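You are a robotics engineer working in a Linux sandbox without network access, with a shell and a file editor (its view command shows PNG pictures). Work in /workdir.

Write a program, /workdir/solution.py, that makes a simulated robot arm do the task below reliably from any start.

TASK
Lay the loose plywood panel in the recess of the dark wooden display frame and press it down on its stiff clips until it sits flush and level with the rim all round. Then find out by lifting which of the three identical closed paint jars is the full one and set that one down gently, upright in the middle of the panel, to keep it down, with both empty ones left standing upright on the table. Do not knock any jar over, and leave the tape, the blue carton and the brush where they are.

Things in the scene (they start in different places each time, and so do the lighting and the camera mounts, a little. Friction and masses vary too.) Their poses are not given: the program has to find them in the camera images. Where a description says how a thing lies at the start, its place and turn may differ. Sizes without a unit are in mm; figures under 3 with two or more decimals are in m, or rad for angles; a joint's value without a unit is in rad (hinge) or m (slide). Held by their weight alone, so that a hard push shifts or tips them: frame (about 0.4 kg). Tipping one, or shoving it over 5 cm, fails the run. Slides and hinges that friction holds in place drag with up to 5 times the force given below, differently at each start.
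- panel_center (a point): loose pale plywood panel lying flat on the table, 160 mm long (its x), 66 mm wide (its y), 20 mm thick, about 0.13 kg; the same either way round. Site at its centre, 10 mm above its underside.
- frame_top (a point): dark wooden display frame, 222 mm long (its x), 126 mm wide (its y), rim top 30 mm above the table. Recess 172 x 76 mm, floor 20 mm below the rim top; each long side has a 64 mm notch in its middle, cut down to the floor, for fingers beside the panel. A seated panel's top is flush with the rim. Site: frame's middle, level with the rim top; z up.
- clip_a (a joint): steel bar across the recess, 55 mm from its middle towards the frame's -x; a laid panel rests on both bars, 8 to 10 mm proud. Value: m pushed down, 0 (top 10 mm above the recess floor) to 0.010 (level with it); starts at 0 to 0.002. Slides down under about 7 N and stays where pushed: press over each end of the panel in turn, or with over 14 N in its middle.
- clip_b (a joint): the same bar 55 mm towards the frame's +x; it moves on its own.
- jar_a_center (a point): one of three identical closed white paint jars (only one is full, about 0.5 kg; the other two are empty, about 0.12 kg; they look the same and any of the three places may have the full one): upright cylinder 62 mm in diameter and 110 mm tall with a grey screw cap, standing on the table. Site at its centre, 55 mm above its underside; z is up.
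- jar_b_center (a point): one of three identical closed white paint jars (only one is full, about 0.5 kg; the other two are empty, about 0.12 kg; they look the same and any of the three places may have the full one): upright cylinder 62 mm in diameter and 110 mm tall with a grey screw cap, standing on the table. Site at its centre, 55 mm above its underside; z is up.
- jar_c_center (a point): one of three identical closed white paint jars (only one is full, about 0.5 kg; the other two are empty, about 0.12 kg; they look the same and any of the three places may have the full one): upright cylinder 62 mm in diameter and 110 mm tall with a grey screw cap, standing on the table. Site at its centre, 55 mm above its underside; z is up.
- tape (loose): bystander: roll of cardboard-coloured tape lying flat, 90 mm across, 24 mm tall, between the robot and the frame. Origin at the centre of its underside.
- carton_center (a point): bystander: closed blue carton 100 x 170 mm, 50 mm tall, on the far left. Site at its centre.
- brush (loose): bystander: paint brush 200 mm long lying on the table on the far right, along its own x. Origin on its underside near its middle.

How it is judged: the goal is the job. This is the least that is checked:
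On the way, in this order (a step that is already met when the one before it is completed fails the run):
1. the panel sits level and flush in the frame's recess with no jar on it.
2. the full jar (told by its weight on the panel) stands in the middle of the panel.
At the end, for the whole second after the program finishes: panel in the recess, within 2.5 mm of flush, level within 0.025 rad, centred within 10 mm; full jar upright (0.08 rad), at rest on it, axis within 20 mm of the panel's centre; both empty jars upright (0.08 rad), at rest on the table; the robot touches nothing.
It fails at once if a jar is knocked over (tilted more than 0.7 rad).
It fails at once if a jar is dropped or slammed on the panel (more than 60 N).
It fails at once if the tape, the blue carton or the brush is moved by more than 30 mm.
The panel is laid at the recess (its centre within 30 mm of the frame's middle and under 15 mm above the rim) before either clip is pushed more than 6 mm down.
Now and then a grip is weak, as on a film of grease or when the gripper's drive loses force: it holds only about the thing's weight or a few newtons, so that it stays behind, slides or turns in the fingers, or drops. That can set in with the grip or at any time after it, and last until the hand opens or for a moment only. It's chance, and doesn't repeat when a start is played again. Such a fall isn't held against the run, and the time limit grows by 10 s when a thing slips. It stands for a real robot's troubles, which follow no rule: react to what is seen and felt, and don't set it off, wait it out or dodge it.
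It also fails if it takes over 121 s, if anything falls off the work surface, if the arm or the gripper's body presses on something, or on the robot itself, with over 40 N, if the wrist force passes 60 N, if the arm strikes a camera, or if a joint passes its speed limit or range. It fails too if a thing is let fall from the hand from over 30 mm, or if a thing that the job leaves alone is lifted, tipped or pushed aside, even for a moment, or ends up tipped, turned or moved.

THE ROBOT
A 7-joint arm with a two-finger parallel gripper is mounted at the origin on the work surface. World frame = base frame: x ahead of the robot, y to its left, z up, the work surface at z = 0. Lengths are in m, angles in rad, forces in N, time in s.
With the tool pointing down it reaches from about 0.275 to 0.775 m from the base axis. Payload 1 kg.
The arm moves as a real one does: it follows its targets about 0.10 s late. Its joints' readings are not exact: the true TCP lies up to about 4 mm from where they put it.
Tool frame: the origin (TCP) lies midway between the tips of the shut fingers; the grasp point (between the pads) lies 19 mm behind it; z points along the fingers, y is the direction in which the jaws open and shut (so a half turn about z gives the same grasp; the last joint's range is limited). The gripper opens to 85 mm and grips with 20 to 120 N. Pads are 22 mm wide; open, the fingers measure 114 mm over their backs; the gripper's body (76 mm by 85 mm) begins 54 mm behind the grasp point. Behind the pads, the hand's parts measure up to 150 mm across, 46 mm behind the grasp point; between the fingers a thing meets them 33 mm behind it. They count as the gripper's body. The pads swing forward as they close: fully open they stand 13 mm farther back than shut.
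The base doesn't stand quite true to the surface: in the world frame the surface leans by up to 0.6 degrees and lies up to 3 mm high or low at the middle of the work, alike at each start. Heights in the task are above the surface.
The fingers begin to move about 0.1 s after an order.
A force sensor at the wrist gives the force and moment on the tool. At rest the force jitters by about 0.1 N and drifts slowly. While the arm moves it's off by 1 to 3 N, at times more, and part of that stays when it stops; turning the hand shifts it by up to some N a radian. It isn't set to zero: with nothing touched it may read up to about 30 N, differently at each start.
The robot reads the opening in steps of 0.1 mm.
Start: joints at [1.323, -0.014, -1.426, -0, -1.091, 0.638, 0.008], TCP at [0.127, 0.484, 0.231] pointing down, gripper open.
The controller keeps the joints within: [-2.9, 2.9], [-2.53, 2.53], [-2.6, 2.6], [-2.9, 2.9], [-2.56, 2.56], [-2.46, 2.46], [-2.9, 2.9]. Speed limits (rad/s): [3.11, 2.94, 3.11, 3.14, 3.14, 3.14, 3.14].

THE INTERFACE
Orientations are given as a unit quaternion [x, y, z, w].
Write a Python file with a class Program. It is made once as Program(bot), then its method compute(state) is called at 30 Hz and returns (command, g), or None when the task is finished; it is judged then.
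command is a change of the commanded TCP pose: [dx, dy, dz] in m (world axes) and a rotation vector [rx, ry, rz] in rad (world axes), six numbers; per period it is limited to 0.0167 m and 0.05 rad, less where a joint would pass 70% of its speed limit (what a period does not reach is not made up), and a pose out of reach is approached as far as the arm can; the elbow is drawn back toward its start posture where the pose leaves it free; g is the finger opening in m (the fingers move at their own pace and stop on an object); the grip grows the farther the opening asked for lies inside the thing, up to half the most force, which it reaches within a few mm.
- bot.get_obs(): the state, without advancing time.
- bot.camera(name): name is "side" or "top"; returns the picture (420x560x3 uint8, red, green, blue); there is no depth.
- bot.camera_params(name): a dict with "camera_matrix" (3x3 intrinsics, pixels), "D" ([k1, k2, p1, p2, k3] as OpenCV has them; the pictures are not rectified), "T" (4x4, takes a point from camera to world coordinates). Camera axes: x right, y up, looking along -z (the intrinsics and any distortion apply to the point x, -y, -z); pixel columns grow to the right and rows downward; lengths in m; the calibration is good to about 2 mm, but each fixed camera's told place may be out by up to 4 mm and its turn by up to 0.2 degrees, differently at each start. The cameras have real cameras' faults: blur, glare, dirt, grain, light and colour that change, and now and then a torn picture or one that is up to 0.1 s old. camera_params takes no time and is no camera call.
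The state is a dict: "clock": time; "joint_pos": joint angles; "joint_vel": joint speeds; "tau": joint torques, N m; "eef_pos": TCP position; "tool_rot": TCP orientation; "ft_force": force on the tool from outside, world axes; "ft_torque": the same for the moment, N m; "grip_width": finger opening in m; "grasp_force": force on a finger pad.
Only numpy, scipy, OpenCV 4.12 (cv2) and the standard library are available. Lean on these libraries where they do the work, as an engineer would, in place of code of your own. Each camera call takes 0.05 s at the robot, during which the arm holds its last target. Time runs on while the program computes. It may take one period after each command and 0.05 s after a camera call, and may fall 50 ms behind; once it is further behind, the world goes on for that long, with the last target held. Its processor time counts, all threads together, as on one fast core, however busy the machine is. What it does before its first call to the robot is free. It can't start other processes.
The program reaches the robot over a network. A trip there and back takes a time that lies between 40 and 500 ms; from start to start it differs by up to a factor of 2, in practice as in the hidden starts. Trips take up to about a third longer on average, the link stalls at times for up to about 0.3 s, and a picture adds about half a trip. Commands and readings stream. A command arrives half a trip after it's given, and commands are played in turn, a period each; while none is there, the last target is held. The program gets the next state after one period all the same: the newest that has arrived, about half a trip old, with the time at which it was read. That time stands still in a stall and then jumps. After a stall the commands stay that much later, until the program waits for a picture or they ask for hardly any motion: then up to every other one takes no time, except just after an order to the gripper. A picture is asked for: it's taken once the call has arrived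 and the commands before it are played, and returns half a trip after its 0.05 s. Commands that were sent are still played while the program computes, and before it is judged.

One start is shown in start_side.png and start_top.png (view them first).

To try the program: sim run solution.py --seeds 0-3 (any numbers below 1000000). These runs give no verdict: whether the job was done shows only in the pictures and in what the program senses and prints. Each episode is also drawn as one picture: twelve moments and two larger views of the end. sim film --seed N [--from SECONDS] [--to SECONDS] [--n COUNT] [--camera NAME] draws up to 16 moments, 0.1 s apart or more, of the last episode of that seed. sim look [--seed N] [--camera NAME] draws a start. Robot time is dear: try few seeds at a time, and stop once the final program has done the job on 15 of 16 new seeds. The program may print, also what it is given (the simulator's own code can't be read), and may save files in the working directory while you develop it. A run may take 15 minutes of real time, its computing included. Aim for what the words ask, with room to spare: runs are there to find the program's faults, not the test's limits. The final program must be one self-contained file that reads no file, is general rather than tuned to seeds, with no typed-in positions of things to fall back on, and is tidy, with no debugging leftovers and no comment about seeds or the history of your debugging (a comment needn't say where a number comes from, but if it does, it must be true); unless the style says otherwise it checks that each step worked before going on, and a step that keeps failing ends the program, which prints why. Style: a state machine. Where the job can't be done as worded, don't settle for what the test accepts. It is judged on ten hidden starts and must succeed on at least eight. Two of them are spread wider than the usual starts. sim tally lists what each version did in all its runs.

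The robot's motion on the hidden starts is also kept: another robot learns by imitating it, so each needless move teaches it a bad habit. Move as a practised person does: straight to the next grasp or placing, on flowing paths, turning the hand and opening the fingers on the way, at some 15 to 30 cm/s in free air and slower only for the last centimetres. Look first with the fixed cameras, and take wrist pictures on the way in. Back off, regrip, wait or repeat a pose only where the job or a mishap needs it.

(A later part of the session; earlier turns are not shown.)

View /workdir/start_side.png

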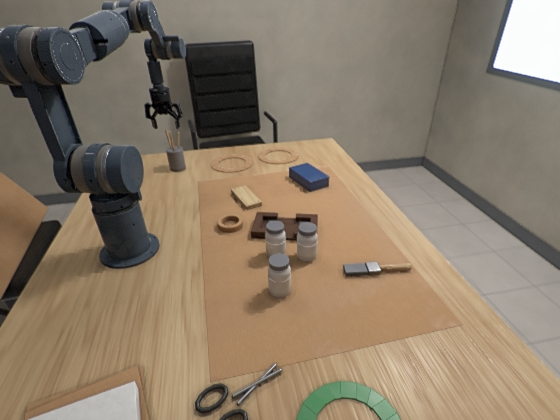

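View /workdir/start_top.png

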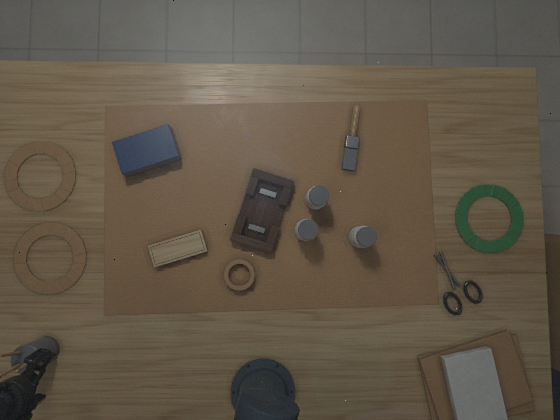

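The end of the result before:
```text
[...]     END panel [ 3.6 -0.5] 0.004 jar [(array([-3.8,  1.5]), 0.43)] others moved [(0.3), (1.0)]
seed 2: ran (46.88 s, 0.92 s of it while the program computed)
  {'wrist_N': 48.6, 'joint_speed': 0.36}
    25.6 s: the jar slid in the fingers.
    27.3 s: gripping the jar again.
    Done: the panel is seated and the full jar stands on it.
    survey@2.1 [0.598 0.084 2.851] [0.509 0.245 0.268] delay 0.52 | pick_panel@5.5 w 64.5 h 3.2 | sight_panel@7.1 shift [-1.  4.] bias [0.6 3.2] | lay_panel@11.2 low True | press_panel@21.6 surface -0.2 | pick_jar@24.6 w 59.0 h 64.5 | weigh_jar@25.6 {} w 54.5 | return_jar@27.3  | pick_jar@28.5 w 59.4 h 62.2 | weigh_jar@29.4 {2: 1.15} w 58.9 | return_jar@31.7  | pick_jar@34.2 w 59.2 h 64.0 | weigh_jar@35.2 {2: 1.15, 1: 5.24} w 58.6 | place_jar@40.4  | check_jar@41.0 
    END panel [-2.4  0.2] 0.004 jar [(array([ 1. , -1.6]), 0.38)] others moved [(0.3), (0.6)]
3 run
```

```bash
cd /workdir; ls log pics; cat > a4.py <<'E'
import pickle,sys,numpy as np
np.set_printoptions(precision=1,suppress=True,linewidth=170)
L,P,par=pickle.load(open(sys.argv[1],'rb'))
a,b,n=map(float,sys.argv[2:5])
for i,(tag,pos,yaw,g,st) in enumerate(L):
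    if i%n==0 and a<=st['clock']<=b: print(tag[:9],round(st['clock'],2),pos*1e3,round(g*1e3),(st['eef_pos'])*1e3,st['ft_force']-L[0][4]['ft_force'],round(st['grip_width']*1e3,1),round(st['grasp_force']))
E
python3 a4.py log/r_500_066.pkl 3.8 26 4; python3 a4.py log/r_598_084.pkl 23.8 28 3
```

```text
log:
e1_4602.pkl
e1_4794.pkl
r_500_066.pkl
r_598_084.pkl
r_668_044.pkl

pics:
film_18_0.png
film_18_1.png
film_21_0.png
film_21_1.png
film_21_2.png
pick_pane 3.88 [460.2 393.1  32.9] 85 [430.7 400.9 122.4] [-2.2 -0.2 -0.1] 85.0 0
pick_pane 4.03 [460.2 393.1  15.2] 85 [455.5 394.   95.3] [-3.2  0.2 -1. ] 85.0 0
pick_pane 4.16 [460.2 393.1   5.8] 85 [463.2 394.2  61.9] [-1.2  0.5  0.9] 85.0 0
pick_pane 4.29 [460.2 393.1   2. ] 85 [460.5 391.8  29.5] [-1.9 -0.  -0.5] 85.0 0
pick_pane 4.42 [460.2 393.1   2. ] 85 [460.2 391.7  13.2] [-2.3 -0.8  0.3] 85.0 0
pick_pane 4.56 [460.2 393.1   2. ] 65 [461.3 393.7   6.2] [-1.8  0.3  0.3] 85.0 0
pick_pane 4.69 [460.2 393.1   2. ] 65 [460.4 393.6   3.2] [-2.3 -0.2 -0.2] 85.0 0
pick_pane 4.83 [460.2 393.1   2.5] 63 [460.6 393.7   3.2] [-2.1  0.3 -0.1] 85.0 0
pick_pane 4.96 [460.2 393.1   4.5] 55 [460.7 393.7   3.2] [-2.6 -0.4  0.5] 69.3 0
pick_pane 5.09 [460.2 393.1   5.5] 51 [460.8 393.7   3.3] [-2.9 -0.  12.8] 65.4 23
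sight_pan 5.22 [460.2 393.1   7.3] 51 [460.8 393.8   3.6] [-7.5 -4.5 38.3] 64.5 61
sight_pan 5.36 [460.2 393.1  21.2] 51 [460.8 393.8   3.6] [-6.1 -2.8 29.2] 64.5 60
sight_pan 5.49 [460.6 390.3  47. ] 51 [460.8 393.8   3.6] [-4.7 -2.1 26.9] 64.5 60
sight_pan 5.62 [463.5 365.9  64.5] 51 [459.7 392.8   4.3] [-2.   0.9 -1.7] 64.3 66
sight_pan 5.76 [467.2 335.   69.4] 51 [456.2 389.7  18.7] [-3.3  0.6 -3.4] 64.3 66
sight_pan 5.89 [470.1 310.8  72. ] 51 [460.4 389.   51.2] [-3.5  1.6 -2.2] 64.3 66
sight_pan 6.03 [471.4 300.6  73.1] 51 [467.  365.3  72.6] [-1.8  0.2  0.2] 64.3 66
sight_pan 6.16 [471.4 300.   73.2] 51 [469.7 332.4  75.4] [-0.5 -0.2 -2. ] 64.3 66
sight_pan 6.29 [471.4 300.   73.2] 51 [471.7 310.   76.6] [-1.  -1.3 -1.5] 64.3 66
lay_panel 6.84 [471.9 296.1  73.2] 51 [471.9 300.8  74.9] [-1.9 -0.1 -1.6] 64.3 66
lay_panel 6.97 [473.9 278.7  73.2] 51 [472.  300.4  74.7] [-2.  -0.1 -1.2] 64.3 66
lay_panel 7.11 [477.4 247.5  73.2] 51 [472.  300.1  74.4] [-1.7  0.8 -0.8] 64.3 66
lay_panel 7.24 [481.6 210.8  73.2] 51 [472.1 292.9  71.9] [-1.9  0.2 -2.3] 64.3 66
lay_panel 7.38 [485.8 174.   73.2] 51 [474.1 271.3  71.5] [-3.   0.5 -1.2] 64.3 66
lay_panel 7.51 [490.  137.2  73.2] 51 [478.1 237.5  72.4] [-2.  -1.3 -0.5] 64.3 66
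lay_panel 7.64 [494.1 100.4  73.1] 51 [482.2 200.   72.6] [-3.2 -0.4 -1.1] 64.3 66
lay_panel 7.78 [497.7  69.   68.2] 51 [486.3 163.1  72.7] [-1.9 -1.  -0.1] 64.3 66
lay_panel 7.91 [499.   58.1  54.6] 51 [490.4 126.4  72.8] [-2.1 -0.5 -0.2] 64.3 66
lay_panel 8.04 [499.   58.1  46.5] 51 [494.7  90.   72.2] [-2.8  0.  -2. ] 64.3 66
lay_panel 8.18 [499.   58.1  39.9] 51 [497.3  62.1  67.5] [-2.3 -1.8 -0.3] 64.3 66
lay_panel 8.31 [499.   58.1  38.2] 51 [499.1  55.9  55.5] [-2.4  0.7 -0.9] 64.3 66
lay_panel 8.44 [499.   58.1  38.2] 51 [498.1  56.4  45.5] [-2.1 -0.1 -1.7] 64.3 66
lay_panel 8.57 [499.   58.1  36.9] 51 [498.8  57.7  39.8] [-1.4 -0.1 -1.8] 64.3 66
lay_panel 8.71 [499.   58.1  35.5] 51 [498.6  58.2  38.5] [-1.7 -0.4 -1.3] 64.3 66
lay_panel 8.84 [499.   58.1  34.2] 51 [499.   58.3  38.6] [-1.8 -0.4 -1. ] 64.3 66
lay_panel 8.97 [499.   58.1  32.9] 51 [499.8  58.4  38. ] [-2.1 -0.4 -1.4] 64.3 66
lay_panel 9.11 [499.   58.1  31.5] 51 [499.2  58.4  36. ] [-1.6 -0.6 -1.3] 64.3 66
lay_panel 9.24 [499.   58.1  30.2] 51 [499.   58.5  34.4] [-1.7 -0.1 -1.1] 64.3 66
lay_panel 9.38 [499.   58.1  28.9] 51 [499.1  58.5  33.1] [-2.  -0.8 -1.1] 64.3 66
lay_panel 9.51 [499.   58.1  27.5] 51 [499.1  58.5  31.8] [-1.8 -0.3 -1.3] 64.3 66
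lay_panel 9.64 [499.   58.1  26.2] 51 [499.   58.5  30.4] [-1.7 -0.4 -1.2] 64.3 66
lay_panel 9.78 [499.   58.1  24.9] 51 [499.   58.5  29.1] [-1.8 -0.2 -0.8] 64.3 66
lay_panel 9.91 [499.   58.1  23.5] 51 [499.   58.5  27.8] [-1.8 -0.3 -1.2] 64.3 66
lay_panel 10.04 [499.   58.1  22.2] 51 [499.   58.5  26.4] [-1.4 -0.5 -1.1] 64.3 66
lay_panel 10.18 [499.   58.1  20.9] 51 [499.   58.5  25.1] [-1.7 -0.  -0.9] 64.3 66
lay_panel 10.31 [499.   58.1  19.5] 51 [499.   58.5  23.8] [-1.5 -0.4 -1.2] 64.3 66
lay_panel 10.44 [499.   58.1  18.2] 51 [499.   58.5  22.4] [-1.6 -0.3 -0.7] 64.3 66
lay_panel 10.57 [499.   58.1  21. ] 78 [499.2  58.5  22. ] [-4.4 -0.5 13.7] 64.3 68
lay_panel 10.71 [499.   58.1  21. ] 78 [499.8  58.6  21.9] [-5.1 -0.5 21.6] 64.3 69
lay_panel 10.84 [499.   58.1  21. ] 78 [500.2  58.7  21.5] [-5.  -0.4 20.5] 64.3 69
press_pan 10.97 [499.   58.1  24.8] 78 [499.9  58.6  21.2] [-1.8 -0.3  0.1] 77.8 0
press_pan 11.1 [498.8  58.1  41.2] 0 [500.   58.6  21.2] [-1.5 -0.3  0.3] 78.0 0
press_pan 11.24 [485.9  54.1  55.8] 0 [500.   58.6  21.2] [-1.7 -0.  -0.2] 78.0 0
press_pan 11.38 [461.9  46.8  56.1] 0 [495.5  58.1  23. ] [-1.3  0.1 -0.6] 78.0 0
press_pan 11.51 [451.2  43.5  49.8] 0 [493.2  57.8  41.1] [-0.7 -1.2 -1. ] 71.2 0
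press_pan 11.64 [451.1  43.5  41.6] 0 [483.8  55.3  60.5] [-1.1 -0.9  1.5] 51.9 0
press_pan 11.78 [451.1  43.5  41. ] 0 [460.2  48.5  59.1] [-2.4 -0.3  0.3] 31.2 0
press_pan 11.91 [451.1  43.5  41. ] 0 [451.2  45.6  50.9] [-2.2  0.   1. ] 10.9 0
press_pan 12.04 [451.1  43.5  40.2] 0 [452.1  45.   45. ] [-0.9 -0.3 -0.1] 0.0 0
press_pan 12.18 [451.1  43.5  39. ] 0 [452.1  44.5  43.2] [-2.  -0.2  0.2] 0.0 0
press_pan 12.31 [451.1  43.5  37.8] 0 [451.8  44.1  42.5] [-1.6 -0.1  0.1] 0.0 0
press_pan 12.43 [451.1  43.5  36.6] 0 [451.6  44.   41.2] [-1.6 -0.6  0.3] 0.0 0
press_pan 12.57 [451.1  43.5  35.4] 0 [451.2  43.9  39.4] [-1.6 -0.1  0.5] 0.0 0
press_pan 12.7 [451.1  43.5  34.2] 0 [451.2  43.9  38.4] [-3.8 -0.  11.9] 0.0 6
press_pan 12.84 [451.1  43.5  33.3] 0 [451.3  43.9  38.1] [-4.6 -0.3 12.1] 0.0 6
press_pan 12.97 [451.1  43.5  32.2] 0 [451.3  43.9  37. ] [-4.8 -1.5 13.1] 0.0 6
press_pan 13.11 [451.1  43.5  31. ] 0 [451.1  43.9  36. ] [-5.2 -1.2 13.5] 0.0 7
press_pan 13.24 [451.1  43.5  30.2] 0 [451.1  43.9  35. ] [-5.2 -1.7 13.7] 0.0 7
press_pan 13.38 [451.1  43.5  29. ] 0 [451.   43.9  33.8] [-5.5 -1.4 13.7] 0.0 7
press_pan 13.51 [451.1  43.5  27.9] 0 [451.   43.8  32.7] [-5.8 -1.8 14. ] 0.0 7
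press_pan 13.64 [451.1  43.5  26.7] 0 [450.8  43.8  31.7] [-5.7 -2.  13.5] 0.0 7
press_pan 13.78 [451.1  43.5  26.4] 0 [450.8  43.8  31.1] [-8.6 -2.3 26.5] 0.0 13
press_pan 13.91 [451.1  43.5  26.4] 0 [450.9  43.8  31. ] [-11.4  -3.1  35.8] 0.0 18
press_pan 14.04 [451.1  43.5  28.2] 0 [451.1  43.9  30.9] [-12.3  -2.8  43.5] 0.0 22
press_pan 14.17 [451.7  43.7  41.2] 0 [451.6  43.9  31. ] [-11.4  -2.3  39.9] 0.0 20
press_pan 14.31 [468.9  49.3  49.1] 0 [451.7  43.9  31. ] [-11.2  -1.9  39.6] 0.0 20
press_pan 14.44 [500.6  59.6  50.9] 0 [451.6  43.9  31.1] [-6.4 -1.3 23.9] 0.0 12
press_pan 14.57 [530.1  69.2  50.4] 0 [451.2  43.9  37.3] [-3.2  0.6 -0.3] 0.0 0
press_pan 14.71 [546.4  74.5  48.8] 0 [473.5  49.3  48.7] [-2.5  0.1  0.7] 0.0 0
press_pan 14.84 [551.9  76.3  42.7] 0 [507.6  60.   50.3] [-1.2  0.3  1.2] 0.0 0
press_pan 14.97 [551.9  76.3  40.9] 0 [534.7  68.7  48.1] [-1.  -0.3  0.5] 0.0 0
press_pan 15.11 [551.9  76.3  39.8] 0 [548.1  73.2  45.4] [-1.5 -0.8  0.2] 0.0 0
press_pan 15.24 [551.9  76.3  38.6] 0 [551.1  75.   41.2] [-1.5 -0.1 -0.3] 0.0 0
press_pan 15.38 [551.9  76.3  37.4] 0 [551.3  75.8  41.1] [-1.5 -0.6 -0.2] 0.0 0
press_pan 15.51 [551.9  76.3  36.2] 0 [551.6  76.3  41.1] [-1.8  0.   0.2] 0.0 0
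press_pan 15.64 [551.9  76.3  35. ] 0 [552.5  76.7  40.4] [-2.  -0.3 -0.1] 0.0 0
press_pan 15.78 [551.9  76.3  33.8] 0 [552.7  76.8  38.9] [-1.6 -0.1 -0.5] 0.0 0
press_pan 15.9 [551.9  76.3  32.6] 0 [553.5  77.   38.2] [-1.9  1.   6.8] 0.0 3
press_pan 16.04 [551.9  76.3  31.5] 0 [553.8  77.1  37.6] [-3.1  0.7 10. ] 0.0 5
press_pan 16.17 [551.9  76.3  30.3] 0 [553.9  77.1  36.9] [-3.4  1.1 10.8] 0.0 5
press_pan 16.31 [551.9  76.3  29.1] 0 [553.9  77.1  35.5] [-3.2  1.1 10.5] 0.0 5
press_pan 16.44 [551.9  76.3  27.9] 0 [553.9  77.1  34.4] [-3.2  1.  10.5] 0.0 5
press_pan 16.57 [551.9  76.3  26.8] 0 [553.9  77.1  33.2] [-3.   1.2 10.4] 0.0 5
press_pan 16.71 [551.9  76.3  25.6] 0 [553.9  77.1  32. ] [-3.3  1.2 10.3] 0.0 5
press_pan 16.84 [551.9  76.3  24.5] 0 [554.   77.2  30.9] [-2.9  1.7 10.7] 0.0 5
press_pan 16.98 [551.9  76.3  23.5] 0 [554.2  77.2  29.9] [-3.2  2.3 12.3] 0.0 6
press_pan 17.11 [551.9  76.3  23. ] 0 [554.3  77.2  29.2] [-5.5  2.6 24.2] 0.0 12
press_pan 17.24 [551.9  76.3  22.9] 0 [554.3  77.2  29.2] [-7.1  2.6 30.7] 0.0 15
press_pan 17.38 [551.9  76.3  22.9] 0 [554.3  77.2  29.1] [-9.3  2.2 38.7] 0.0 19
press_pan 17.51 [551.9  76.3  22.3] 0 [554.3  77.3  29.1] [-9.   0.4 39.2] 0.0 20
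press_pan 17.64 [551.9  76.3  22. ] 0 [554.3  77.3  29.1] [-8.9  0.3 39.3] 0.0 20
press_pan 17.77 [551.9  76.3  21.9] 0 [554.3  77.3  29.1] [-9.8  0.2 40.1] 0.0 20
press_pan 17.91 [551.9  76.3  25.7] 0 [554.3  77.3  29.1] [-10.8   0.1  50.2] 0.0 25
press_pan 18.04 [547.3  74.8  37.3] 0 [554.3  77.3  29.1] [-11.    0.1  50.1] 0.0 25
press_pan 18.18 [525.2  67.6  41.4] 0 [554.4  77.3  29.1] [-11.7  -0.2  50.6] 0.0 25
press_pan 18.31 [492.3  56.9  42. ] 0 [554.2  77.2  29.4] [1.4 0.9 4.3] 0.0 2
press_pan 18.44 [467.   48.6  41.2] 0 [544.7  75.7  35.3] [-0.6  0.8  1.2] 0.0 0
press_pan 18.57 [454.   44.4  39.2] 0 [519.7  68.4  39. ] [-2.2 -0.3  0.5] 0.0 0
press_pan 18.7 [451.1  43.5  32.7] 0 [487.4  58.1  39.1] [-2.  -1.5  0.6] 0.0 0
press_pan 18.84 [451.1  43.5  31.8] 0 [462.5  49.8  38.5] [-2.6  0.3  0.4] 0.0 0
press_pan 18.98 [451.1  43.5  30.6] 0 [453.   46.2  36.4] [-2.3  0.1  0.5] 0.0 0
press_pan 19.11 [451.1  43.5  29.4] 0 [451.   44.9  33.1] [-2.  -0.5 -0.2] 0.0 0
press_pan 19.24 [451.1  43.5  28.2] 0 [451.4  44.5  33.1] [-1.5 -0.   0. ] 0.0 0
press_pan 19.38 [451.1  43.5  27. ] 0 [452.4  44.3  32.6] [-1.6 -0.6  0.2] 0.0 0
press_pan 19.51 [451.1  43.5  25.8] 0 [451.7  44.   30.5] [-4.1 -0.2 11.4] 0.0 5
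press_pan 19.64 [451.1  43.5  24.8] 0 [451.7  44.   29.9] [-4.6 -0.4 11.1] 0.0 5
press_pan 19.77 [451.1  43.5  24.5] 0 [451.6  44.   29.5] [-7.7 -0.6 26.1] 0.0 13
press_pan 19.91 [451.1  43.5  24.5] 0 [451.7  44.   29.4] [-11.1  -1.1  36. ] 0.0 18
pick_jar 20.04 [451.1  43.5  28.4] 0 [451.7  44.   29.4] [-14.3  -1.4  45.6] 0.0 23
pick_jar 20.18 [451.1  43.5  45.9] 0 [451.8  44.   29.4] [-13.   -1.2  44.5] 0.0 22
pick_jar 20.31 [451.1  43.5  77.3] 85 [452.5  44.1  29.4] [-11.   -2.   37.6] 0.0 19
pick_jar 20.44 [452.2  35.8 111.9] 85 [452.1  44.1  30. ] [-0.3  0.5 -1.4] 0.0 0
pick_jar 20.57 [455.9   8.4 128.9] 85 [445.3  43.3  44.8] [-2.8 -1.1 -1.7] 0.0 0
pick_jar 20.71 [460.8 -28.2 130.2] 85 [449.8  43.1  83.5] [-0.5  0.3  0.5] 12.1 0
pick_jar 20.84 [465.8 -64.9 130.2] 85 [455.3  31.7 118.5] [-1.3  0.4  1.9] 32.0 0
pick_jar 20.98 [ 470.7 -101.2  126.9] 85 [460.5   0.7 133.1] [-1.8  0.   0.8] 51.9 0
pick_jar 21.11 [ 473.5 -122.5  108.3] 85 [462.5 -37.  134.2] [-1.5  0.7  0.2] 71.2 0
pick_jar 21.24 [ 473.8 -124.4   83.8] 85 [466.8 -74.  133.2] [-2.3 -1.  -0.8] 84.9 0
pick_jar 21.38 [ 473.8 -124.4   71.7] 85 [ 472.6 -108.6  127.9] [-2.  -2.7  0.6] 84.9 0
pick_jar 21.51 [ 473.8 -124.4   63.9] 85 [ 477.2 -125.5  108.5] [-1.7 -1.5 -0.6] 84.9 0
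pick_jar 21.64 [ 473.8 -124.4   63.2] 85 [ 473.3 -124.9   81.9] [-1.1 -0.1 -0.8] 84.9 0
pick_jar 21.77 [ 473.8 -124.4   63.2] 61 [ 472.4 -124.3   69.5] [-1.5 -0.4 -0.1] 84.9 0
pick_jar 21.9 [ 473.8 -124.4   63.2] 61 [ 473.9 -124.3   64.9] [-1.9 -0.3  0. ] 84.9 0
pick_jar 22.04 [ 473.8 -124.4   63.2] 61 [ 474.1 -124.2   64.4] [-1.5 -0.1  0.1] 84.9 0
pick_jar 22.18 [ 473.8 -124.4   64.7] 55 [ 474.2 -124.2   64.4] [-1.8 -0.2  0. ] 78.3 0
pick_jar 22.31 [ 473.8 -124.4   66.7] 47 [ 474.2 -124.2   64.4] [-1.3 -0.4  0.8] 61.4 1
pick_jar 22.44 [ 473.8 -124.4   66.7] 47 [ 474.3 -124.2   64.4] [-2.6  0.4  6.3] 61.1 6
weigh_jar 22.57 [ 473.8 -124.4   70.4] 47 [ 474.4 -124.3   64.9] [-7.5  1.7 34. ] 59.2 57
weigh_jar 22.7 [ 473.8 -124.4   80.7] 47 [ 474.4 -124.3   65. ] [-6.   0.7 29.6] 59.2 58
weigh_jar 22.84 [ 473.8 -124.4   84.4] 47 [ 474.3 -124.2   65. ] [-4.8  0.7 27. ] 59.1 58
weigh_jar 22.98 [ 473.8 -124.4   84.4] 47 [ 472.  -123.6   66.6] [-1.3 -0.2 -1.3] 58.8 64
weigh_jar 23.11 [ 473.8 -124.4   84.4] 47 [ 472.  -123.6   77.6] [-2.4  0.3 -2. ] 58.8 64
weigh_jar 23.24 [ 473.8 -124.4   84.4] 47 [ 475.  -124.4   84.6] [-1.4 -0.4 -0.3] 58.8 64
weigh_jar 23.38 [ 473.8 -124.4   84.4] 47 [ 474.2 -124.2   84.7] [-1.7 -0.4 -0.9] 58.8 64
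return_ja 23.51 [ 473.8 -124.4   79.3] 47 [ 474.  -124.1   84.7] [-1.5 -0.2 -1. ] 58.8 64
return_ja 23.64 [ 473.8 -124.4   72.9] 47 [ 473.9 -124.1   84.7] [-1.8 -0.3 -0.9] 58.8 64
return_ja 23.77 [ 473.8 -124.4   72.4] 47 [ 473.9 -124.1   84.7] [-1.6 -0.1 -0.8] 58.8 64
return_ja 23.91 [ 473.8 -124.4   72.4] 47 [ 475.2 -124.4   83.5] [-1.9 -0.2 -0.3] 58.8 64
return_ja 24.04 [ 473.8 -124.4   72.1] 47 [ 474.5 -124.3   76.8] [-1.5  0.4 -1.3] 58.8 64
return_ja 24.18 [ 473.8 -124.4   70.9] 47 [ 473.6 -124.1   74.1] [-1.7 -0.3 -0.3] 58.8 64
return_ja 24.31 [ 473.8 -124.4   69.7] 47 [ 473.9 -124.1   73.7] [-1.6 -0.3 -0.8] 58.8 64
return_ja 24.44 [ 473.8 -124.4   68.5] 47 [ 474.3 -124.2   73.2] [-1.4 -0.3 -0.8] 58.8 64
return_ja 24.57 [ 473.8 -124.4   67.3] 47 [ 474.  -124.2   71.5] [-1.9 -0.5 -1. ] 58.8 64
return_ja 24.71 [ 473.8 -124.4   66.1] 47 [ 473.8 -124.1   70. ] [-1.7 -0.  -1.2] 58.8 64
return_ja 24.84 [ 473.8 -124.4   64.9] 47 [ 473.9 -124.1   68.8] [-1.8 -0.2 -0.6] 58.8 64
return_ja 24.97 [ 473.8 -124.4   63.7] 47 [ 473.9 -124.1   67.7] [-1.4 -0.4 -1. ] 58.8 64
return_ja 25.11 [ 473.8 -124.4   62.5] 47 [ 473.9 -124.1   66.4] [-1.4 -0.3 -0.6] 58.8 64
return_ja 25.24 [ 473.8 -124.4   64.2] 85 [ 473.9 -124.1   65.2] [-3.   0.7  7.2] 58.8 65
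return_ja 25.38 [ 473.8 -124.4   64.2] 85 [ 474.  -124.1   65.2] [-4.5  1.1 11.1] 58.8 66
return_ja 25.51 [ 473.8 -124.4   64.2] 85 [ 474.2 -124.2   65.1] [-7.1  2.1 25. ] 58.8 67
pick_jar 25.64 [ 473.8 -124.4   64.9] 85 [ 474.3 -124.2   64.8] [-1.2 -0.5  0.7] 65.8 0
pick_jar 25.77 [ 473.8 -124.4   75.1] 85 [ 474.3 -124.2   64.7] [-1.6 -0.2  0.6] 83.7 0
pick_jar 25.91 [ 473.7 -124.4   99.6] 85 [ 474.3 -124.2   64.7] [-1.6 -0.2  0. ] 84.9 0
pick_jar 23.82 [ 676.3 -222.2   62.8] 85 [ 674.2 -222.8   71.9] [-1.1 -0.6  0.1] 84.9 0
pick_jar 23.91 [ 676.3 -222.2   62.8] 61 [ 675.8 -222.6   67.1] [-1.2 -0.6  0.2] 84.9 0
pick_jar 24.01 [ 676.3 -222.2   62.8] 61 [ 676.3 -222.3   64.5] [-1.  -0.5 -0.4] 84.9 0
pick_jar 24.12 [ 676.3 -222.2   62.8] 61 [ 676.5 -222.2   64.2] [-0.7 -0.3  0.1] 84.9 0
pick_jar 24.21 [ 676.3 -222.2   63.8] 57 [ 676.7 -222.    64.3] [-0.9 -0.3  0.2] 84.4 0
pick_jar 24.32 [ 676.3 -222.2   65.3] 51 [ 676.8 -221.9   64.3] [-0.9 -0.4  0. ] 70.5 0
pick_jar 24.41 [ 676.3 -222.2   66.3] 47 [ 676.8 -221.9   64.3] [-1.3 -0.4  2.3] 61.1 2
pick_jar 24.52 [ 676.3 -222.2   66.3] 47 [ 676.8 -221.9   64.3] [-1.6  0.   2.9] 61.1 4
weigh_jar 24.61 [ 676.3 -222.2   66.9] 47 [ 677.  -222.    64.8] [-6.8  2.  28.9] 59.0 58
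weigh_jar 24.71 [ 676.3 -222.2   72.7] 47 [ 676.9 -221.9   64.8] [-5.9  1.2 31.7] 59.0 59
weigh_jar 24.81 [ 676.3 -222.2   80.5] 47 [ 676.7 -221.9   64.4] [-0.2 -0.3 -0.7] 58.7 68
weigh_jar 24.92 [ 676.3 -222.2   84.3] 47 [ 676.7 -221.9   64.4] [-0.6 -0.6 -0.6] 60.8 8
weigh_jar 25.01 [ 676.3 -222.2   84.3] 47 [ 676.4 -221.8   64.4] [-0.2 -0.1  0.5] 60.8 8
weigh_jar 25.11 [ 676.3 -222.2   84.3] 47 [ 674.  -221.    65.5] [-1.1 -0.5 -2.1] 60.9 7
weigh_jar 25.21 [ 676.3 -222.2   84.3] 47 [ 674.1 -221.    73.6] [-1.1 -0.1  1.7] 58.3 3
weigh_jar 25.32 [ 676.3 -222.2   84.3] 47 [ 677.1 -222.    83.6] [-1.3 -0.5 -0.8] 54.5 7
weigh_jar 25.42 [ 676.3 -222.2   84.3] 47 [ 677.2 -222.    85.3] [-1.  -0.5 -0.5] 54.5 8
weigh_jar 25.51 [ 676.3 -222.2   84.3] 47 [ 677.1 -222.    85.3] [-1.1 -0.5  0.4] 54.5 8
return_ja 25.61 [ 676.3 -222.2   83.4] 47 [ 677.1 -222.    85.3] [-0.9 -0.5  0.3] 54.5 8
return_ja 25.72 [ 676.3 -222.2   82.5] 47 [ 677.  -222.    85.3] [-0.6 -0.7  0.6] 54.5 8
return_ja 25.81 [ 676.3 -222.2   81.6] 47 [ 677.  -222.    85.3] [-0.8 -0.5  0.4] 54.5 8
return_ja 25.91 [ 676.3 -222.2   80.7] 47 [ 676.9 -221.9   85.3] [-0.7 -0.5  0.4] 54.5 8
return_ja 26.01 [ 676.3 -222.2   79.8] 47 [ 676.9 -221.9   85.3] [-0.8 -0.5  0.2] 54.5 8
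return_ja 26.11 [ 676.3 -222.2   79.2] 47 [ 676.7 -221.9   85. ] [-0.8 -1.   0.8] 54.5 8
return_ja 26.22 [ 676.3 -222.2   78.3] 47 [ 675.7 -221.6   83.7] [-1.  -0.5  0.7] 54.5 8
return_ja 26.32 [ 676.3 -222.2   77.4] 47 [ 675.4 -221.4   82.6] [-1.2 -0.7  0.7] 54.5 8
return_ja 26.42 [ 676.3 -222.2   76.5] 47 [ 675.8 -221.6   82.1] [-1.2 -0.2  0.9] 54.5 8
return_ja 26.51 [ 676.3 -222.2   76. ] 47 [ 676.3 -221.7   81.8] [-1.4 -0.3  0.7] 54.5 8
return_ja 26.61 [ 676.3 -222.2   75.6] 47 [ 676.7 -221.9   81.4] [-1.1 -0.2  0.7] 54.5 8
return_ja 26.72 [ 676.3 -222.2   74.9] 47 [ 677.  -222.    80.5] [-1.2 -0.7  1. ] 54.5 9
return_ja 26.81 [ 676.3 -222.2   74. ] 47 [ 676.9 -221.9   78.9] [-1.6 -1.3  1.4] 54.5 9
return_ja 26.92 [ 676.3 -222.2   76.6] 85 [ 676.8 -221.9   77.6] [-1.5 -0.8  5. ] 54.6 8
return_ja 27.01 [ 676.3 -222.2   76.6] 85 [ 676.9 -222.    77.3] [-1.6 -0.5  6.1] 54.7 8
return_ja 27.12 [ 676.3 -222.2   76.6] 85 [ 677.2 -222.1   77. ] [-1.8 -1.2  6.7] 54.9 8
return_ja 27.21 [ 676.3 -222.2   76.6] 85 [ 677.4 -222.1   76.3] [-0.8 -1.3  7.6] 55.3 8
pick_jar 27.32 [ 676.3 -222.2   76. ] 85 [ 677.4 -222.1   76.2] [-0.8 -0.3  0.1] 61.2 0
pick_jar 27.41 [ 676.3 -222.2   70.8] 85 [ 677.4 -222.1   76.2] [-1.1 -0.3  0.3] 74.1 0
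pick_jar 27.51 [ 676.3 -222.2   64.4] 85 [ 677.4 -222.1   76.2] [-1.3 -0.3  0.2] 84.7 0
pick_jar 27.62 [ 676.3 -222.2   62.8] 85 [ 677.  -222.    76.2] [-1.2 -0.4  0. ] 84.9 0
pick_jar 27.71 [ 676.3 -222.2   62.8] 85 [ 677.  -222.    76.1] [-0.8 -0.4  0.6] 84.9 0
pick_jar 27.81 [ 676.3 -222.2   62.8] 61 [ 676.1 -221.7   72.6] [-0.9 -1.7  0.4] 84.9 0
pick_jar 27.91 [ 676.3 -222.2   62.8] 61 [ 675.2 -221.4   65.3] [-1.  -0.1  0.3] 84.9 0
```

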